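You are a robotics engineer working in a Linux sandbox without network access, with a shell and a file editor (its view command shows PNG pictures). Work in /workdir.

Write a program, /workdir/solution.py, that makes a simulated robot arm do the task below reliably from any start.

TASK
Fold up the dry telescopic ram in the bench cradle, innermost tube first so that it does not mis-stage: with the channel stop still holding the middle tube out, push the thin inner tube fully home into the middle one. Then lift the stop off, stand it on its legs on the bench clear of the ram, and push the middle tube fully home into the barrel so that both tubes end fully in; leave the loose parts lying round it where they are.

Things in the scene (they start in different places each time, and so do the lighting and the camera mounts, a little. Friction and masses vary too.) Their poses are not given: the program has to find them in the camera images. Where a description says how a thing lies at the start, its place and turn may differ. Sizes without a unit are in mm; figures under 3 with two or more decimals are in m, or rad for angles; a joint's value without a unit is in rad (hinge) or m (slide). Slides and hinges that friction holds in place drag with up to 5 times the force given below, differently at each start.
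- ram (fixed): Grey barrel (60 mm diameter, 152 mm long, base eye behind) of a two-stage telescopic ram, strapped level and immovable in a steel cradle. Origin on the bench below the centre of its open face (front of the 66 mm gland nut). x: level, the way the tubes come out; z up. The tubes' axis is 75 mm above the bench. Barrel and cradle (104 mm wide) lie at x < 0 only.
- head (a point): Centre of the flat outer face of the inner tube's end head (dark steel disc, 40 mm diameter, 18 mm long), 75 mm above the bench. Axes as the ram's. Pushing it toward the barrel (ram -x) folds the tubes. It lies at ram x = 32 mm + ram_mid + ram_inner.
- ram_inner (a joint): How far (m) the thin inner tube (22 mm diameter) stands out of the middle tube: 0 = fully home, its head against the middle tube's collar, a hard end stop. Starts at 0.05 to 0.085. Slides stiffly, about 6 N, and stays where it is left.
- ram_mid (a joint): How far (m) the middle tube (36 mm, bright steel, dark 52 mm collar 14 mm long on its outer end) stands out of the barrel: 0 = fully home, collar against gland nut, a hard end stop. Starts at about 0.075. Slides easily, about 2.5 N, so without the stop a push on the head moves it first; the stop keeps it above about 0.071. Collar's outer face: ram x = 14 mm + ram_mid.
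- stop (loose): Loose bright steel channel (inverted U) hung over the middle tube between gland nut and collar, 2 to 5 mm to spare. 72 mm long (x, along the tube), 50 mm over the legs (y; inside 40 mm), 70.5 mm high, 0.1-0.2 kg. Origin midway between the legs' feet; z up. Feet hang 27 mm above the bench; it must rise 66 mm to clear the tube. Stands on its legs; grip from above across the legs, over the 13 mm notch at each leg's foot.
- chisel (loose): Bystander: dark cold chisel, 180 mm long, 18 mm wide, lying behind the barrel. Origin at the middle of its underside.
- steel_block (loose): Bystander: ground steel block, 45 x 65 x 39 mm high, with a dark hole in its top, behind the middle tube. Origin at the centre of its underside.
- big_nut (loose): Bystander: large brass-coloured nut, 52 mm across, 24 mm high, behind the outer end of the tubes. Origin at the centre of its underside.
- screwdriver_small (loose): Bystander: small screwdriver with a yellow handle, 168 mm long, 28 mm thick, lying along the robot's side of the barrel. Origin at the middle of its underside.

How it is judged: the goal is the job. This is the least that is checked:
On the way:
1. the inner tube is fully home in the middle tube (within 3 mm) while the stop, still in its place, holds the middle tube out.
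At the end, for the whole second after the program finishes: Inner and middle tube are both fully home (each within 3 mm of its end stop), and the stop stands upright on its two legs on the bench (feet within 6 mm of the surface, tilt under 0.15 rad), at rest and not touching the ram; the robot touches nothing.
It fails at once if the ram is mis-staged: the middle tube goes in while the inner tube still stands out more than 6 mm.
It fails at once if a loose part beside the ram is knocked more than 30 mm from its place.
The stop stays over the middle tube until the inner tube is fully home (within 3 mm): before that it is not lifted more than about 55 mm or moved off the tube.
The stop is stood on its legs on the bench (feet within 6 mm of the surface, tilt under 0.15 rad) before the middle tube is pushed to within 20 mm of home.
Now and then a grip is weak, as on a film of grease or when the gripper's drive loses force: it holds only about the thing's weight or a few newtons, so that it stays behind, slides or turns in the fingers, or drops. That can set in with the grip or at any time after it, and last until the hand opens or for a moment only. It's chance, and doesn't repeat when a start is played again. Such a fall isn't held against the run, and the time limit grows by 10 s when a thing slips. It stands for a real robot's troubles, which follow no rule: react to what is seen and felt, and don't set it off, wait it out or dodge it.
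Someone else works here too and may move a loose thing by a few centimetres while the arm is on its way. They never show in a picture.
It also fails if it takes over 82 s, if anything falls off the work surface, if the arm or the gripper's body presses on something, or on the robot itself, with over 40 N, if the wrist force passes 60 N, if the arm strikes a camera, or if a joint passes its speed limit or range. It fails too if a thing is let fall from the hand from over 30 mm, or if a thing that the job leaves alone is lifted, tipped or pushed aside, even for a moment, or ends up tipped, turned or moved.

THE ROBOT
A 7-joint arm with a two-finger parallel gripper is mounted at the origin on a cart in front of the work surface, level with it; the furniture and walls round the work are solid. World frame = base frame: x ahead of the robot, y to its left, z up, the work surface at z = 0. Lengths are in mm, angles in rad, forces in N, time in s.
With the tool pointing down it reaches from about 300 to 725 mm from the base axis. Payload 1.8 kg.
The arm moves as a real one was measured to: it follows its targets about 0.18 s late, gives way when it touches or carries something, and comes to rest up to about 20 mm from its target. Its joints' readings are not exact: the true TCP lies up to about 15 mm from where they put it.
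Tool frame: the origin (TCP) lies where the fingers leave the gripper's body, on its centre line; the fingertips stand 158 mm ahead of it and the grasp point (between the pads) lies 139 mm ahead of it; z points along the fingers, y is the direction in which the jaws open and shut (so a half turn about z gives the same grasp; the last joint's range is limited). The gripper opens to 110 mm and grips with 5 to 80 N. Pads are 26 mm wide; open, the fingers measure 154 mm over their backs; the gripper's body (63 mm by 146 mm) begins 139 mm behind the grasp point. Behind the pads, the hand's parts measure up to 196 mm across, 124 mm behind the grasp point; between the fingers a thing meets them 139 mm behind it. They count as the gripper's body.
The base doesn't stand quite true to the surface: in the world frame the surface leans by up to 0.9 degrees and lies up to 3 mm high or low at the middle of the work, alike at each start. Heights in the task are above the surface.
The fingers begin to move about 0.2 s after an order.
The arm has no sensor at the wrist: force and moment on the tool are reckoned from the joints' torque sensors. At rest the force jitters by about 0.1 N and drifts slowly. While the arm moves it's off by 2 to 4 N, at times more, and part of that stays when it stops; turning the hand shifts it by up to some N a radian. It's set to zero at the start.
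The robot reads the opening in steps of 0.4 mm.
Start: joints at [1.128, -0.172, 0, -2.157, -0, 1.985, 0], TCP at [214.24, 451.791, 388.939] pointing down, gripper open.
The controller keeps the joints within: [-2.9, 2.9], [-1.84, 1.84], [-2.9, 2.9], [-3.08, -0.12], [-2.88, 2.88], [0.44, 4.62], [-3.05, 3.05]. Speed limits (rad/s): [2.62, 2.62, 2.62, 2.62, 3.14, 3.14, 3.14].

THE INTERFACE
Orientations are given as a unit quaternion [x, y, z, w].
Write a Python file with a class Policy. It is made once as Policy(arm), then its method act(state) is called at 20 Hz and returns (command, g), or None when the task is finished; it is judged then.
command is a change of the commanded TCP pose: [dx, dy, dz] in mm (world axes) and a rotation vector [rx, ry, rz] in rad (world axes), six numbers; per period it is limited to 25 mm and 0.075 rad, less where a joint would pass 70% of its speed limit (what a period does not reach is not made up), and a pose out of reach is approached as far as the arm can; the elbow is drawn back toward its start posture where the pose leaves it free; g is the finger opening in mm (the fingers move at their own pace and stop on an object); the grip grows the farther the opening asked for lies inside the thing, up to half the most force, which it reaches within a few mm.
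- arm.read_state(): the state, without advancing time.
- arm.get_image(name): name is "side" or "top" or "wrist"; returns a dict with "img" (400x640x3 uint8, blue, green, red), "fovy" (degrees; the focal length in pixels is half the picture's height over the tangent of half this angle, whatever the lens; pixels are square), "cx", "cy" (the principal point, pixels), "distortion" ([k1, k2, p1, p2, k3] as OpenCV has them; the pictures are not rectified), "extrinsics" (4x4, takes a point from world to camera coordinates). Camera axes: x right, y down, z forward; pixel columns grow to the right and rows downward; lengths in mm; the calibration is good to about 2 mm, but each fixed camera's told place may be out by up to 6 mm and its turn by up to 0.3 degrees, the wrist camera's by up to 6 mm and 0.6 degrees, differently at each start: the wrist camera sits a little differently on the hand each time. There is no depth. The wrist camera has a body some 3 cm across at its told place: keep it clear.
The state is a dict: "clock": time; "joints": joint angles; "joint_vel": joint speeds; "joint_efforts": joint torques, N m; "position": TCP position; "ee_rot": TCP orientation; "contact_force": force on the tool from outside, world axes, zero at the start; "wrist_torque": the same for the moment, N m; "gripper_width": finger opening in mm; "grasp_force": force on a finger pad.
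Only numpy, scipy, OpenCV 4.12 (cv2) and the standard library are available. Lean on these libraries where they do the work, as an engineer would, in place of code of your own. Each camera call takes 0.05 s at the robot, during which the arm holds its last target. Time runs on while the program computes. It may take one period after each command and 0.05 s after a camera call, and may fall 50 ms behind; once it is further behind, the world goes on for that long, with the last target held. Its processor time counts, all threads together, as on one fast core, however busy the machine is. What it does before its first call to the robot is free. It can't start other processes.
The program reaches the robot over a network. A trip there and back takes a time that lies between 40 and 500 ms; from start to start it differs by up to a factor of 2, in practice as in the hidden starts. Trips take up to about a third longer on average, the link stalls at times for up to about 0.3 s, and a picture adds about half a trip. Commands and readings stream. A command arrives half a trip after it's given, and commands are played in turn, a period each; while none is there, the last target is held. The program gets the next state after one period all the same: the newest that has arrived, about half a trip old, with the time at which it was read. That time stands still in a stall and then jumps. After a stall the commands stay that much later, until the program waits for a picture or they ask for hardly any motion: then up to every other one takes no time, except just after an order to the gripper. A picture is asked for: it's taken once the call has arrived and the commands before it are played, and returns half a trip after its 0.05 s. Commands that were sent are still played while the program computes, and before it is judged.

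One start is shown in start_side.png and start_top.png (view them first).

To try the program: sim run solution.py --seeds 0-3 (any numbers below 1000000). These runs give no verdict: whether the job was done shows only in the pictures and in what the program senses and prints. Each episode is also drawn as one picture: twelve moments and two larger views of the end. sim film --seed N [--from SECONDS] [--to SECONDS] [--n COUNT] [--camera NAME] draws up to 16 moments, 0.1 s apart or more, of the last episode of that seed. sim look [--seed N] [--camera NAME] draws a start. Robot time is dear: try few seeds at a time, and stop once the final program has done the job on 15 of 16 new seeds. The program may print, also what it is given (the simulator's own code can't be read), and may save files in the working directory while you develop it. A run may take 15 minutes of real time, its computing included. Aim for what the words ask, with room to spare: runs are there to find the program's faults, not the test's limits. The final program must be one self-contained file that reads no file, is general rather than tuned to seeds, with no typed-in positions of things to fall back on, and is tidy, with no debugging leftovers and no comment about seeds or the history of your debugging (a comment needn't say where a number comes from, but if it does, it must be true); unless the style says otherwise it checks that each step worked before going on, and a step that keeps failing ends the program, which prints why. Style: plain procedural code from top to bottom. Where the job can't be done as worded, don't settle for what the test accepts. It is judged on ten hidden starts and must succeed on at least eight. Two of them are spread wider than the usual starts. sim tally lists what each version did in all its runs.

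View /workdir/start_side.png

View /workdir/start_top.png

```bash
cd /workdir; ls -la; sim --help; sim run --help; sim look --help; nproc; python3 -c "import cv2,scipy;print(cv2.__version__,scipy.__version__)"
```

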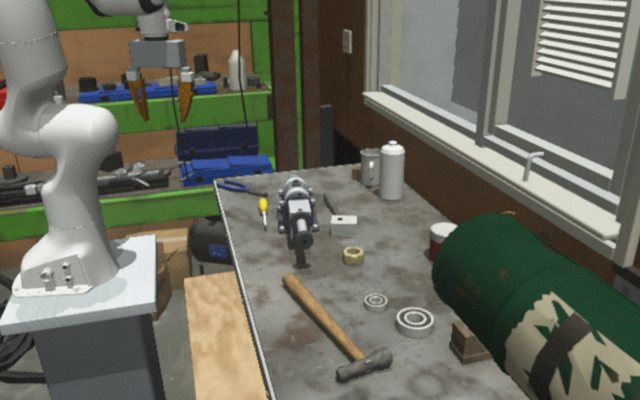

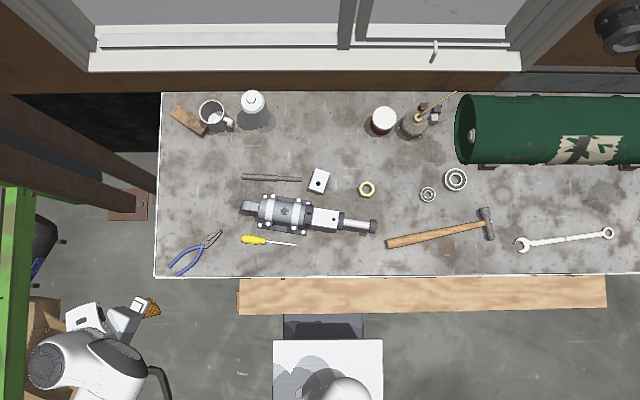

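```text
total 780
drwxr-xr-x  3 agent agent   4096 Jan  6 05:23 .
drwxr-xr-x 23 root  root    4096 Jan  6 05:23 ..
drwxr-xr-x  2 agent agent   4096 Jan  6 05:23 pics
-rw-r--r--  1 agent agent 438445 Jan  1  1970 start_side.png
-rw-r--r--  1 agent agent 340809 Jan  1  1970 start_top.png
usage: sim [-h] {run,look,film,tally} ...

positional arguments:
  {run,look,film,tally}

options:
  -h, --help            show this help message and exit
usage: sim run [-h] [--seeds SEEDS] [--film] program

positional arguments:
  program

options:
  -h, --help     show this help message and exit
  --seeds SEEDS
  --film
usage: sim look [-h] [--seed SEED] [--camera CAMERA]

options:
  -h, --help       show this help message and exit
  --seed SEED
  --camera CAMERA
4
4.12.0 1.16.1
```

```bash
cd /workdir; for s in 0 1 2 3 4 5 6 7; do sim look --seed $s --camera top; done; sim look --seed 0 --camera wrist; sim look --seed 0; ls pics; sim film --help; sim tally
```

```text
picture: /workdir/pics/look_1.png
picture: /workdir/pics/look_2.png
picture: /workdir/pics/look_3.png
picture: /workdir/pics/look_4.png
picture: /workdir/pics/look_5.png
picture: /workdir/pics/look_6.png
picture: /workdir/pics/look_7.png
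picture: /workdir/pics/look_8.png
picture: /workdir/pics/look_9.png
picture: /workdir/pics/look_10.png
look_1.png
look_10.png
look_2.png
look_3.png
look_4.png
look_5.png
look_6.png
look_7.png
look_8.png
look_9.png
usage: sim film [-h] [--seed SEED] [--from START] [--to STOP] [--n N]
                [--camera CAMERA]

options:
  -h, --help       show this help message and exit
  --seed SEED
  --from START
  --to STOP
  --n N
  --camera CAMERA
no runs yet
```

```bash
cd /workdir; python3 -c "
import cv2,numpy as np
I=[cv2.imread(f'pics/look_{i}.png') for i in range(1,11)]
print([i.shape for i in I])
C=[cv2.resize(i[120:300,170:490],None,fx=2.2,fy=2.2,interpolation=cv2.INTER_CUBIC) for i in I[:8]]
cv2.imwrite('m.png',np.vstack([np.hstack(C[i:i+2]) for i in range(0,8,2)]))"
```

View /workdir/m.png

View /workdir/pics/look_9.png

```text
[(400, 640, 3), (400, 640, 3), (400, 640, 3), (400, 640, 3), (400, 640, 3), (400, 640, 3), (400, 640, 3), (400, 640, 3), (400, 640, 3), (400, 640, 3)]
```

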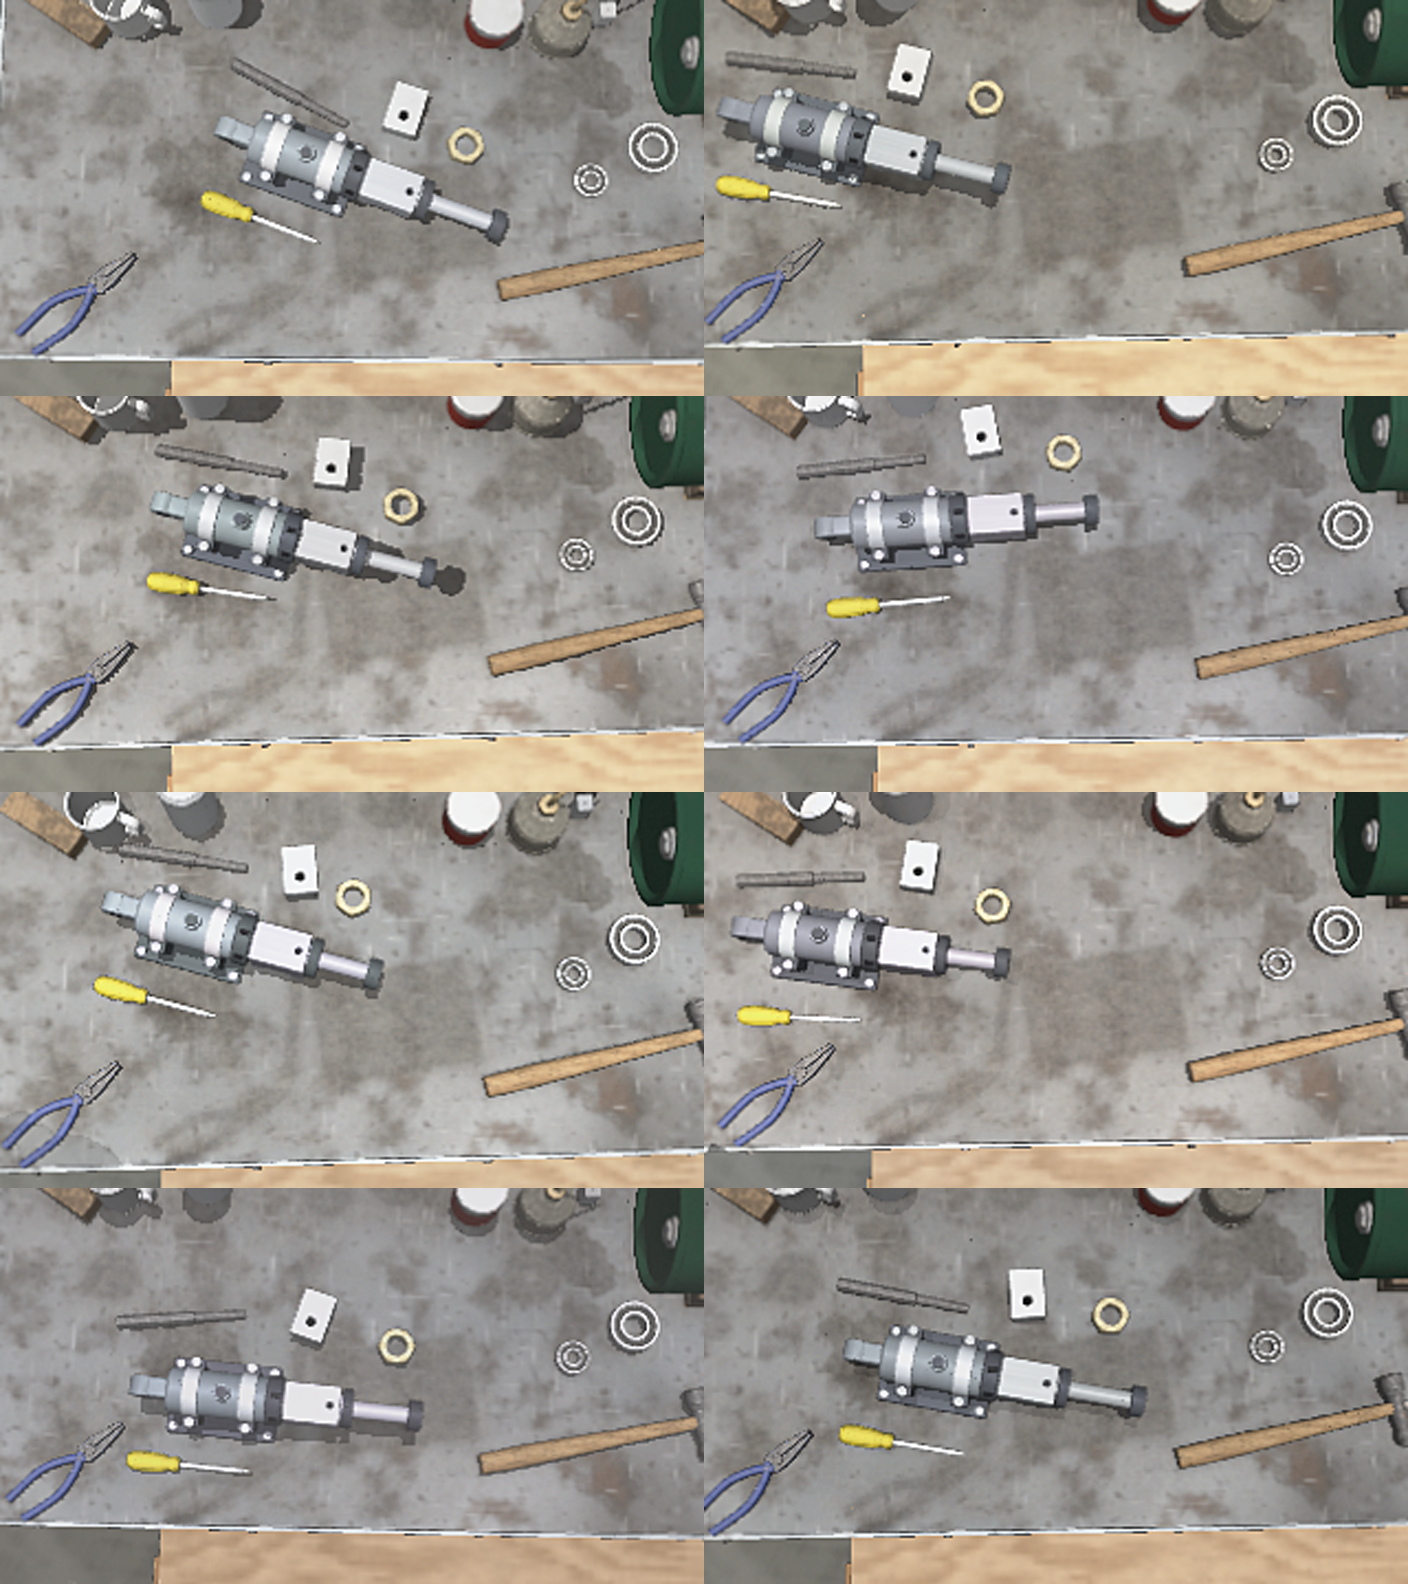

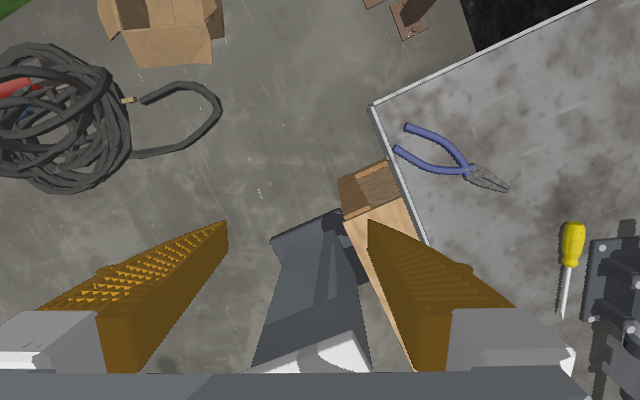

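```bash
cd /workdir; mkdir -p d; cat > p0.py <<'E'
import numpy as np, pickle, time, os
np.set_printoptions(precision=3,suppress=True)
class Policy:
    def __init__(s,arm):
        s.arm=arm
    def act(s,st):
        print(st)
        D={}
        for n in ['top','side','wrist']:
            D[n]=s.arm.get_image(n); print(n,{k:v for k,v in D[n].items() if k!='img'}, s.arm.read_state()['clock'])
        D['st']=st
        pickle.dump(D,open('d/p0_%d.pk'%len(os.listdir('d')),'wb'))
        return None
E
sim run p0.py --seeds 0; ls d
```

```text
seed 0: ran (1.67 s)
  peaks (forces smoothed over 0.04 s; joint_speed as a share of its limit): {'wrist_N': 0.05, 'joint_speed': 0.0}
  printed:
    {'clock': 0.0, 'joints': array([ 1.128, -0.162, -0.   , -2.156,  0.   ,  1.985,  0.   ]), 'joint_vel': array([-0.002, -0.001, -0.002, -0.   ,  0.001,  0.003,  0.   ]), 'joint_efforts': array([  0.234, -28.486,   0.104,  25.98 ,   0.768,   2.856,  -0.032]), 'position': array([214.548, 452.418, 384.278]), 'ee_rot': array([ 0.845,  0.535, -0.004,  0.002]), 'contact_force': array([0., 0., 0.]), 'wrist_torque': array([-0.004, -0.003, -0.007]), 'grasp_force': 0.0, 'gripper_width': 110.376}
    top {'fovy': 46.89741175748624, 'cx': 319.2556243255498, 'cy': 200.63963540171414, 'distortion': array([-0.051,  0.   ,  0.   ,  0.   ,  0.   ]), 'extrinsics': array([[   0.003,   -1.   ,    0.013,   49.74 ],
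           [  -0.99 ,   -0.004,   -0.144,  575.355],
           [   0.144,   -0.013,   -0.99 , 1308.976],
           [   0.   ,    0.   ,    0.   ,    1.   ]])} 0.1
    side {'fovy': 40.90174938549115, 'cx': 317.26300247174663, 'cy': 202.10551047815957, 'distortion': array([-0.041,  0.   ,  0.   ,  0.   ,  0.   ]), 'extrinsics': array([[   0.957,   -0.29 ,   -0.014, -519.873],
           [  -0.132,   -0.391,   -0.911,  154.453],
           [   0.259,    0.873,   -0.413, 1175.453],
           [   0.   ,    0.   ,    0.   ,    1.   ]])} 0.225
    wrist {'fovy': 68.42854119591023, 'cx': 320.9011385403187, 'cy': 199.48741621107786, 'distortion': array([-0.015,  0.   ,  0.   ,  0.   ,  0.   ]), 'extrinsics': array([[  0.903,  -0.43 ,   0.001, -19.251],
           [ -0.417,  -0.876,   0.244, 452.253],
           [ -0.104,  -0.22 ,  -0.97 , 573.685],
           [  0.   ,   0.   ,   0.   ,   1.   ]])} 0.35
1 run
p0_0.pk
```

```bash
cd /workdir; cat > a0.py <<'E'
import pickle,numpy as np,cv2
from scipy.spatial.transform import Rotation as R
np.set_printoptions(precision=3,suppress=True)
D=pickle.load(open('d/p0_0.pk','rb'))
st=D['st'];T=np.eye(4);T[:3,:3]=R.from_quat(st['ee_rot']).as_matrix();T[:3,3]=st['position']
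print(T)
print(np.linalg.inv(T)@np.linalg.inv(D['wrist']['extrinsics']))
for n in['top','side']:print(np.linalg.inv(D[n]['extrinsics']))
c=D['top'];f=200/np.tan(np.radians(c['fovy'])/2);K=np.array([[f,0,c['cx']],[0,f,c['cy']],[0,0,1]])
xs=np.arange(250,850,.7);ys=np.arange(450,-450,-.7)
X,Y=np.meshgrid(xs[::-1],ys,indexing='ij')
for z in (0,):
    P=np.stack([X,Y,0*X+z],-1).reshape(-1,3);E=c['extrinsics']
    uv=cv2.projectPoints(P@E[:3,:3].T+E[:3,3],np.zeros(3),np.zeros(3),K,c['distortion'])[0].reshape(*X.shape,2).astype('f4')
    im=cv2.remap(c['img'],uv,None,cv2.INTER_CUBIC)
for x in range(300,850,100):
    r=int((xs[-1]-x)/.7);cv2.line(im,(0,r),(2000,r),(0,0,255),1);cv2.putText(im,str(x),(0,r),0,.5,(0,0,255))
for y in range(-400,450,100):
    r=int((450-y)/.7);cv2.line(im,(r,0),(r,2000),(0,0,255),1);cv2.putText(im,str(y),(r,15),0,.5,(0,0,255))
cv2.imwrite('m.png',im)
cv2.imwrite('m2.png',cv2.resize(D['side']['img'],None,fx=2,fy=2))
E
python3 a0.py
```

View /workdir/m.png

View /workdir/m2.png

```text
[[  0.428   0.904  -0.004 214.548]
 [  0.904  -0.428  -0.008 452.418]
 [ -0.009  -0.     -1.    384.278]
 [  0.      0.      0.      1.   ]]
[[ -0.002  -0.972  -0.235  77.105]
 [  1.     -0.002   0.     20.013]
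 [ -0.001  -0.235   0.972 -62.622]
 [  0.      0.      0.      1.   ]]
[[   0.003   -0.99     0.144  380.988]
 [  -1.      -0.004   -0.013   69.12 ]
 [   0.013   -0.144   -0.99  1377.315]
 [   0.       0.       0.       1.   ]]
[[    0.957    -0.132     0.259   213.242]
 [   -0.29     -0.391     0.873 -1116.854]
 [   -0.014    -0.911    -0.413   618.853]
 [    0.        0.        0.        1.   ]]
```

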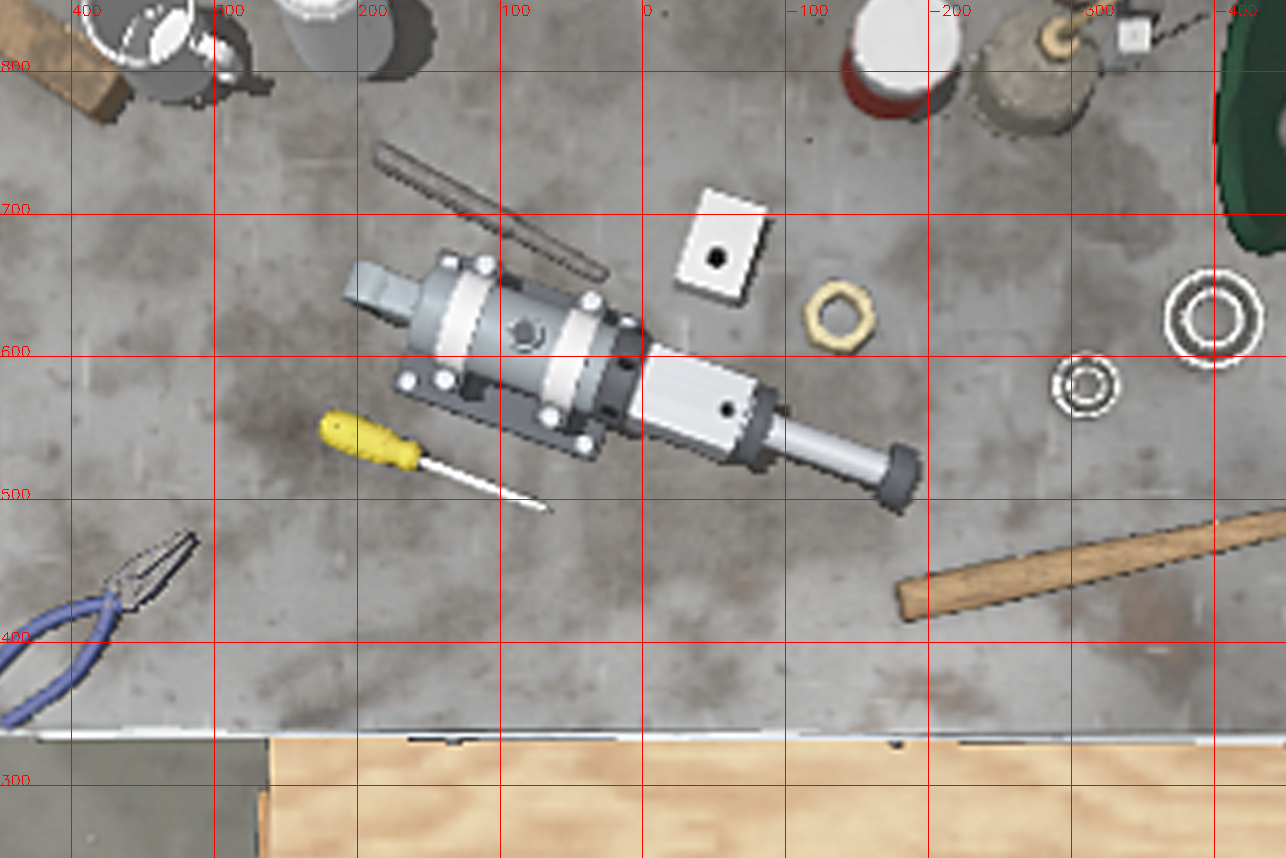

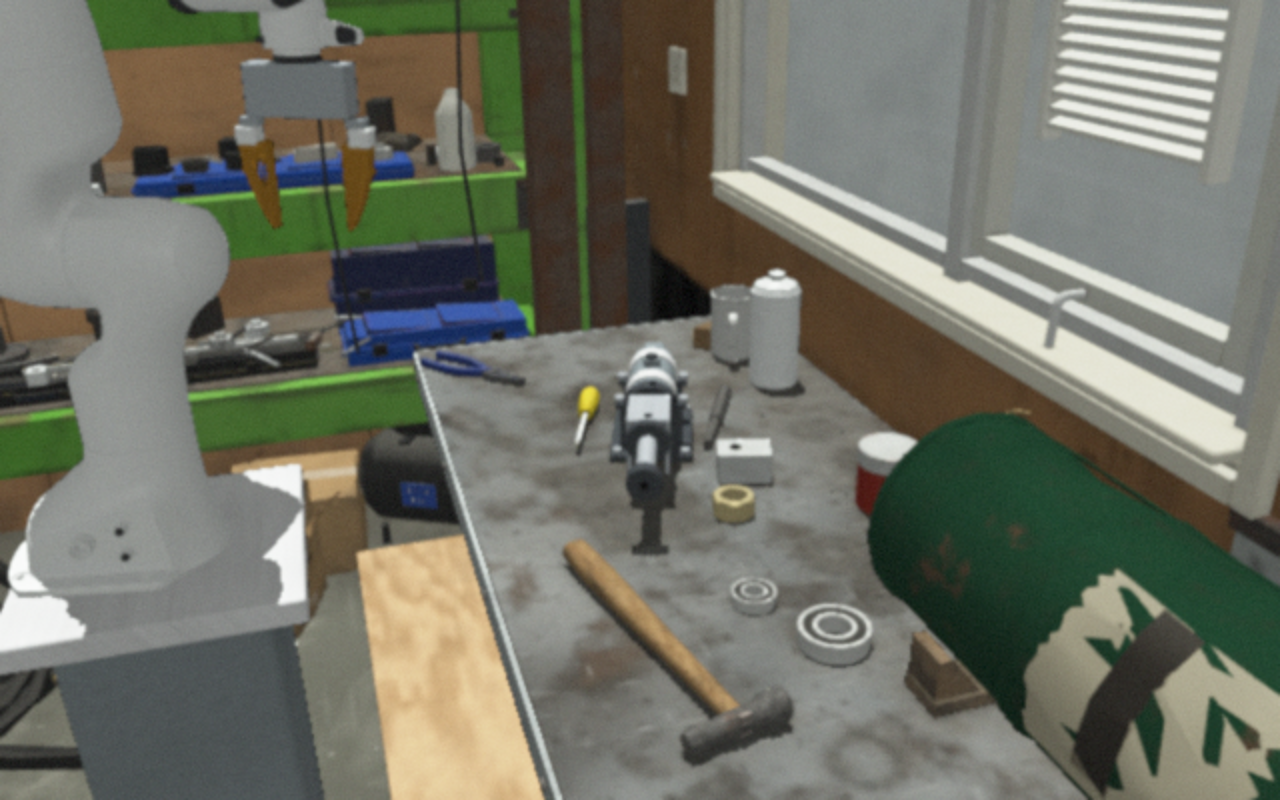

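```bash
cd /workdir; cat > p1.py <<'E'
import numpy as np, pickle
from scipy.spatial.transform import Rotation as R
np.set_printoptions(precision=2,suppress=True,linewidth=150)
class Policy:
    def __init__(s,arm):
        s.arm=arm; s.g=110; s.gen=None; s.log=[]; s.im=[]
    def act(s,st):
        s.st=st
        if s.gen is None:
            s.p=st['position'].copy(); s.r=R.from_quat(st['ee_rot']); s.gen=s.run()
        s.log.append(dict(st,cp=s.p.copy(),cr=s.r.as_quat()))
        c=next(s.gen,None)
        if c is None:
            pickle.dump((s.log,s.im),open('d/p1.pk','wb')); return None
        return c,s.g
    def move(s,p,r,T):
        p0,r0=s.p.copy(),s.r; rv=(r*r0.inv()).as_rotvec(); n=int(T*20); u0=0
        for i in range(1,n+1):
            t=i/n;u=t*t*(3-2*t); d=u-u0;u0=u
            s.p=p0+(p-p0)*u; s.r=R.from_rotvec(rv*u)*r0
            yield np.r_[(p-p0)*d,rv*d]
    def wait(s,T):
        for i in range(int(T*20)): yield np.zeros(6)
    def rep(s,n):
        print(n,s.st['clock'],s.st['position']-s.p,np.degrees((R.from_quat(s.st['ee_rot'])*s.r.inv()).as_rotvec()),s.st['contact_force'],s.st['joints'],s.st['gripper_width'])
    def snap(s):
        s.im.append(({n:s.arm.get_image(n) for n in('wrist','side','top')},s.arm.read_state()))
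    def run(s):
        a=np.radians(-109.5);ex=np.array([np.cos(a),np.sin(a),0]);ez=np.array([0,0,1.]);ey=np.cross(ez,ex);o=np.array([570,6,0.])
        r=R.from_matrix(np.c_[-ex,ey,-ez])
        s.snap()
        for x,y,z,T,g in[(90,0,200,2.5,110),(40,0,130,1.2,110),(120,0,130,1,110),(60,-90,130,1.2,110),(60,90,130,1.5,110),(230,0,130,1.5,0),(230,0,60,1,0)]:
            s.g=g
            yield from s.move(o+x*ex+y*ey+(z+158)*ez,r,T)
            yield from s.wait(.4); s.rep('a')
            yield from s.wait(.6); s.rep('b'); s.snap()
        for i in range(200):
            s.p=s.p-ex*1.25
            yield np.r_[-ex*1.25,0,0,0]
            f=s.st['contact_force']@ex
            if i%4==0: print(i,(s.p-o)@ex,np.array([ex,ey,ez])@(s.st['position']+158*R.from_quat(s.st['ee_rot']).as_matrix()[:,2]-o),np.array([ex,ey,ez])@s.st['contact_force'],s.st['joint_efforts'][4:])
            if f>40:break
        yield from s.wait(.5); s.rep('p');s.snap()
        yield from s.move(s.p+ex*80,r,1)
        yield from s.wait(.5); s.rep('p');s.snap()
E
sim run p1.py --seeds 0; python3 -c "
import pickle,cv2,numpy as np
L,I=pickle.load(open('d/p1.pk','rb'))
W=[i[0]['wrist']['img'] for i in I[1:]]
cv2.imwrite('m.png',np.vstack([np.hstack(W[i:i+3]) for i in (0,3,6)]))"
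```

View /workdir/m.png

```text
seed 0: ran (33.42 s, 0.05 s of it while the program computed)
  peaks (forces smoothed over 0.04 s; joint_speed as a share of its limit): {'wrist_N': 43.26, 'joint_speed': 0.26}
  printed:
    a 3.25 [-4.02 -0.8  -3.65] [-0.29  0.56 -0.56] [-0.09  0.1  -0.45] [ 0.39 -0.02 -0.53 -2.07 -0.02  2.04 -1.35] 109.99800000000002
    b 3.85 [-3.78 -0.18 -2.88] [-0.29  0.47 -0.58] [-1.87  0.3  -0.85] [ 0.29 -0.02 -0.43 -2.07 -0.02  2.04 -1.35] 109.99800000000002
    a 5.8167 [-0.33 -1.56 -0.56] [-0.11  1.18  1.22] [-2.12  0.59 -0.63] [ 0.15  0.1  -0.21 -2.1   0.02  2.18 -1.33] 109.99800000000002
    b 6.4167 [-0.23 -1.68 -0.94] [0.12 1.17 1.17] [-1.2   0.59 -1.02] [ 0.11  0.1  -0.17 -2.1   0.02  2.18 -1.33] 109.99800000000002
    a 8.1833 [ 5.06 -1.11 -3.53] [ 0.65  1.41 -0.87] [-0.49  0.85 -0.08] [-0.04  0.08 -0.16 -2.14  0.02  2.19 -1.43] 109.99800000000002
    b 8.7833 [ 5.22 -0.16 -3.81] [ 0.76  1.39 -0.78] [-1.56  0.18  0.8 ] [-0.07  0.08 -0.13 -2.14  0.02  2.19 -1.43] 109.99800000000002
    a 10.75 [ 3.88 -1.52 -2.35] [1.14 1.52 0.84] [-1.26  0.3   0.48] [-0.05 -0.14 -0.   -2.4   0.02  2.23 -1.31] 109.99800000000002
    b 11.35 [ 3.88 -1.53 -2.48] [1.14 1.49 0.84] [-1.62  0.69  0.09] [-0.05 -0.14 -0.   -2.4   0.02  2.23 -1.31] 109.99800000000002
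    a 13.625 [-1.58  2.2  -4.13] [ 0.48 -0.76 -0.84] [-3.29  1.07 -0.24] [-0.1   0.32 -0.03 -1.81  0.02  2.14 -1.35] 109.99800000000002
    b 14.225 [-1.42  2.05 -3.55] [ 0.48 -0.75 -0.85] [-3.19  1.51 -0.04] [-0.1   0.32 -0.03 -1.81  0.02  2.14 -1.35] 109.99800000000002
    a 16.4917 [ 4.79 -1.38 -3.34] [ 1.26  1.26 -0.95] [-1.89  0.67  0.19] [-0.3   0.06 -0.1  -2.15  0.02  2.19 -1.63] 0.378
    b 17.0917 [ 5.18 -0.41 -3.51] [ 1.29  1.23 -0.84] [-1.66  0.48 -0.05] [-0.31  0.06 -0.09 -2.15  0.02  2.19 -1.63] 0.378
    a 18.9333 [ 0.24  1.11 -1.57] [ 0.91  1.13 -0.82] [-1.55  0.45 -0.67] [-0.35  0.15 -0.06 -2.23  0.02  2.36 -1.64] 0.378
    b 19.5333 [ 0.33  1.19 -1.59] [ 0.97  1.08 -0.82] [-1.31  0.54 -0.97] [-0.35  0.15 -0.05 -2.23  0.02  2.36 -1.64] 0.378
    0 228.75 [227.11  -3.78  58.46] [-0.28 -1.43 -0.62] [ 0.3   3.91 -0.41]
    4 223.75000000000006 [226.46  -3.75  58.45] [-0.12 -1.25 -0.62] [ 0.31  3.85 -0.28]
    8 218.7500000000001 [222.34  -3.54  58.43] [ 1.68 -1.29 -1.1 ] [0.69 3.81 0.06]
    12 213.75000000000017 [217.63  -3.33  58.41] [ 0.46  0.44 -0.82] [0.52 3.36 0.18]
    16 208.75000000000023 [213.48  -3.18  58.4 ] [-0.07 -1.03  0.44] [0.46 3.72 0.37]
    20 203.75000000000028 [209.79  -3.06  58.4 ] [ 3.1  -2.03 -0.51] [0.75 4.03 0.47]
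    24 198.75000000000034 [209.72  -3.06  58.4 ] [ 3.58 -2.66 -0.16] [0.56 4.06 0.48]
    28 193.7500000000004 [209.59  -3.07  58.39] [ 4.99 -3.25  1.79] [0.81 4.15 0.48]
    32 188.75000000000045 [209.49  -3.08  58.39] [ 6.11 -3.26  2.09] [1.   4.11 0.43]
    36 183.7500000000005 [209.24  -3.03  58.48] [ 6.77 -3.35  2.08] [1.13 4.06 0.41]
    40 178.75000000000057 [206.43  -2.96  58.49] [ 7.89 -4.05  2.57] [1.33 4.16 0.46]
    44 173.7500000000006 [202.43  -2.9   58.5 ] [ 9.09 -3.39  1.84] [1.51 4.05 0.49]
    48 168.75000000000065 [198.01  -2.86  58.5 ] [ 8.26 -3.12  1.54] [1.36 4.09 0.45]
    52 163.7500000000007 [193.13  -2.85  58.5 ] [ 9.1  -1.03 -0.65] [1.49 3.79 0.45]
    56 158.75000000000077 [188.24  -2.78  58.53] [ 8.92 -0.73 -2.47] [1.47 3.82 0.43]
    60 153.75000000000082 [183.4   -2.72  58.5 ] [ 9.   -0.45 -2.16] [1.49 3.77 0.42]
    64 148.75000000000088 [178.5   -2.66  58.46] [10.01 -0.47 -2.52] [1.65 3.85 0.48]
    68 143.75000000000094 [173.58  -2.6   58.42] [ 9.19 -1.16 -2.61] [1.52 4.06 0.44]
    72 138.75000000000094 [168.66  -2.56  58.4 ] [ 9.01  0.02 -2.28] [1.45 3.74 0.4 ]
    76 133.75000000000097 [163.76  -2.51  58.36] [10.42 -0.31 -2.29] [1.71 3.9  0.49]
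    80 128.75000000000097 [158.88  -2.46  58.33] [ 9.02 -0.38 -3.95] [1.48 3.95 0.42]
    84 123.75000000000095 [154.01  -2.41  58.3 ] [ 9.21  1.21 -3.28] [1.49 3.51 0.4 ]
    88 118.75000000000097 [149.16  -2.36  58.27] [10.02  2.32 -1.9 ] [1.62 3.18 0.46]
    92 113.75000000000097 [144.32  -2.32  58.22] [ 8.56 -0.3  -1.68] [1.39 3.88 0.4 ]
    96 108.75000000000097 [139.5   -2.28  58.2 ] [ 8.83 -1.61 -1.95] [1.4  4.28 0.45]
    100 103.75000000000097 [134.7   -2.24  58.17] [ 9.31 -0.1  -2.31] [1.5  3.91 0.45]
    104 98.75000000000097 [129.92  -2.2   58.15] [ 9.04  1.12 -2.98] [1.45 3.6  0.43]
    108 93.75000000000098 [125.06  -2.12  58.11] [ 8.94  0.81 -2.93] [1.45 3.65 0.42]
    112 88.75000000000098 [121.9   -1.98  58.1 ] [11.65 -0.69  1.24] [1.82 3.61 0.44]
    116 83.75000000000098 [121.83  -1.91  58.16] [13.46 -1.45  2.79] [2.02 3.58 0.43]
    120 78.75000000000098 [121.78  -1.82  58.22] [15.99 -2.47  4.57] [2.29 3.54 0.45]
    124 73.750000000001 [121.75  -1.74  58.28] [18.28 -3.44  6.02] [2.57 3.57 0.43]
    128 68.75000000000102 [121.74  -1.71  58.37] [20.48 -3.34  4.56] [2.87 3.76 0.43]
    132 63.75000000000105 [121.74  -1.68  58.47] [22.56 -3.14  3.81] [3.19 3.92 0.47]
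    136 58.75000000000108 [121.76  -1.65  58.58] [24.72 -2.45  2.26] [3.55 3.98 0.46]
    140 53.75000000000111 [121.78  -1.63  58.66] [26.39 -2.26  1.78] [3.79 4.09 0.52]
    144 48.750000000001144 [121.87  -1.63  58.75] [26.82 -2.01  1.71] [3.87 4.1  0.44]
    148 43.75000000000117 [121.85  -1.64  58.78] [27.77 -1.95  1.43] [4.02 4.13 0.46]
    152 38.7500000000012 [121.89  -1.66  58.88] [29.09 -2.28  2.26] [4.21 4.34 0.45]
    156 33.75000000000123 [121.98  -1.69  58.99] [30.98 -2.76  1.78] [4.54 4.64 0.47]
    160 28.750000000001258 [122.05  -1.72  59.1 ] [32.75 -3.65  2.29] [4.81 5.07 0.45]
    164 23.75000000000129 [122.12  -1.75  59.21] [34.09 -3.7   2.41] [5.02 5.22 0.45]
    168 18.750000000001318 [122.2   -1.77  59.31] [35.83 -3.57  2.86] [5.34 5.38 0.41]
    172 13.750000000001348 [122.29  -1.81  59.43] [37.55 -3.02  2.56] [5.63 5.43 0.42]
    176 8.750000000001373 [122.38  -1.85  59.55] [37.92 -2.96  3.03] [5.74 5.49 0.33]
    180 3.7500000000013998 [122.47  -1.89  59.68] [40.06 -3.61  3.14] [6.11 5.94 0.37]
    p 29.4583 [-31.94 -97.05  -0.96] [-5.27  3.47 -0.54] [-17.84 -39.67   2.95] [-0.13  0.18 -0.02 -2.18 -0.13  2.32 -1.28] 0.378
    p 31.525 [ -7.58 -30.22  -1.55] [-2.14  2.93 -0.68] [ -7.1  -12.99   3.08] [-0.14  0.18 -0.05 -2.19 -0.05  2.33 -1.36] 0.378
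seed 0 drawn, picture: /workdir/pics/film_2_0.png
1 run
```

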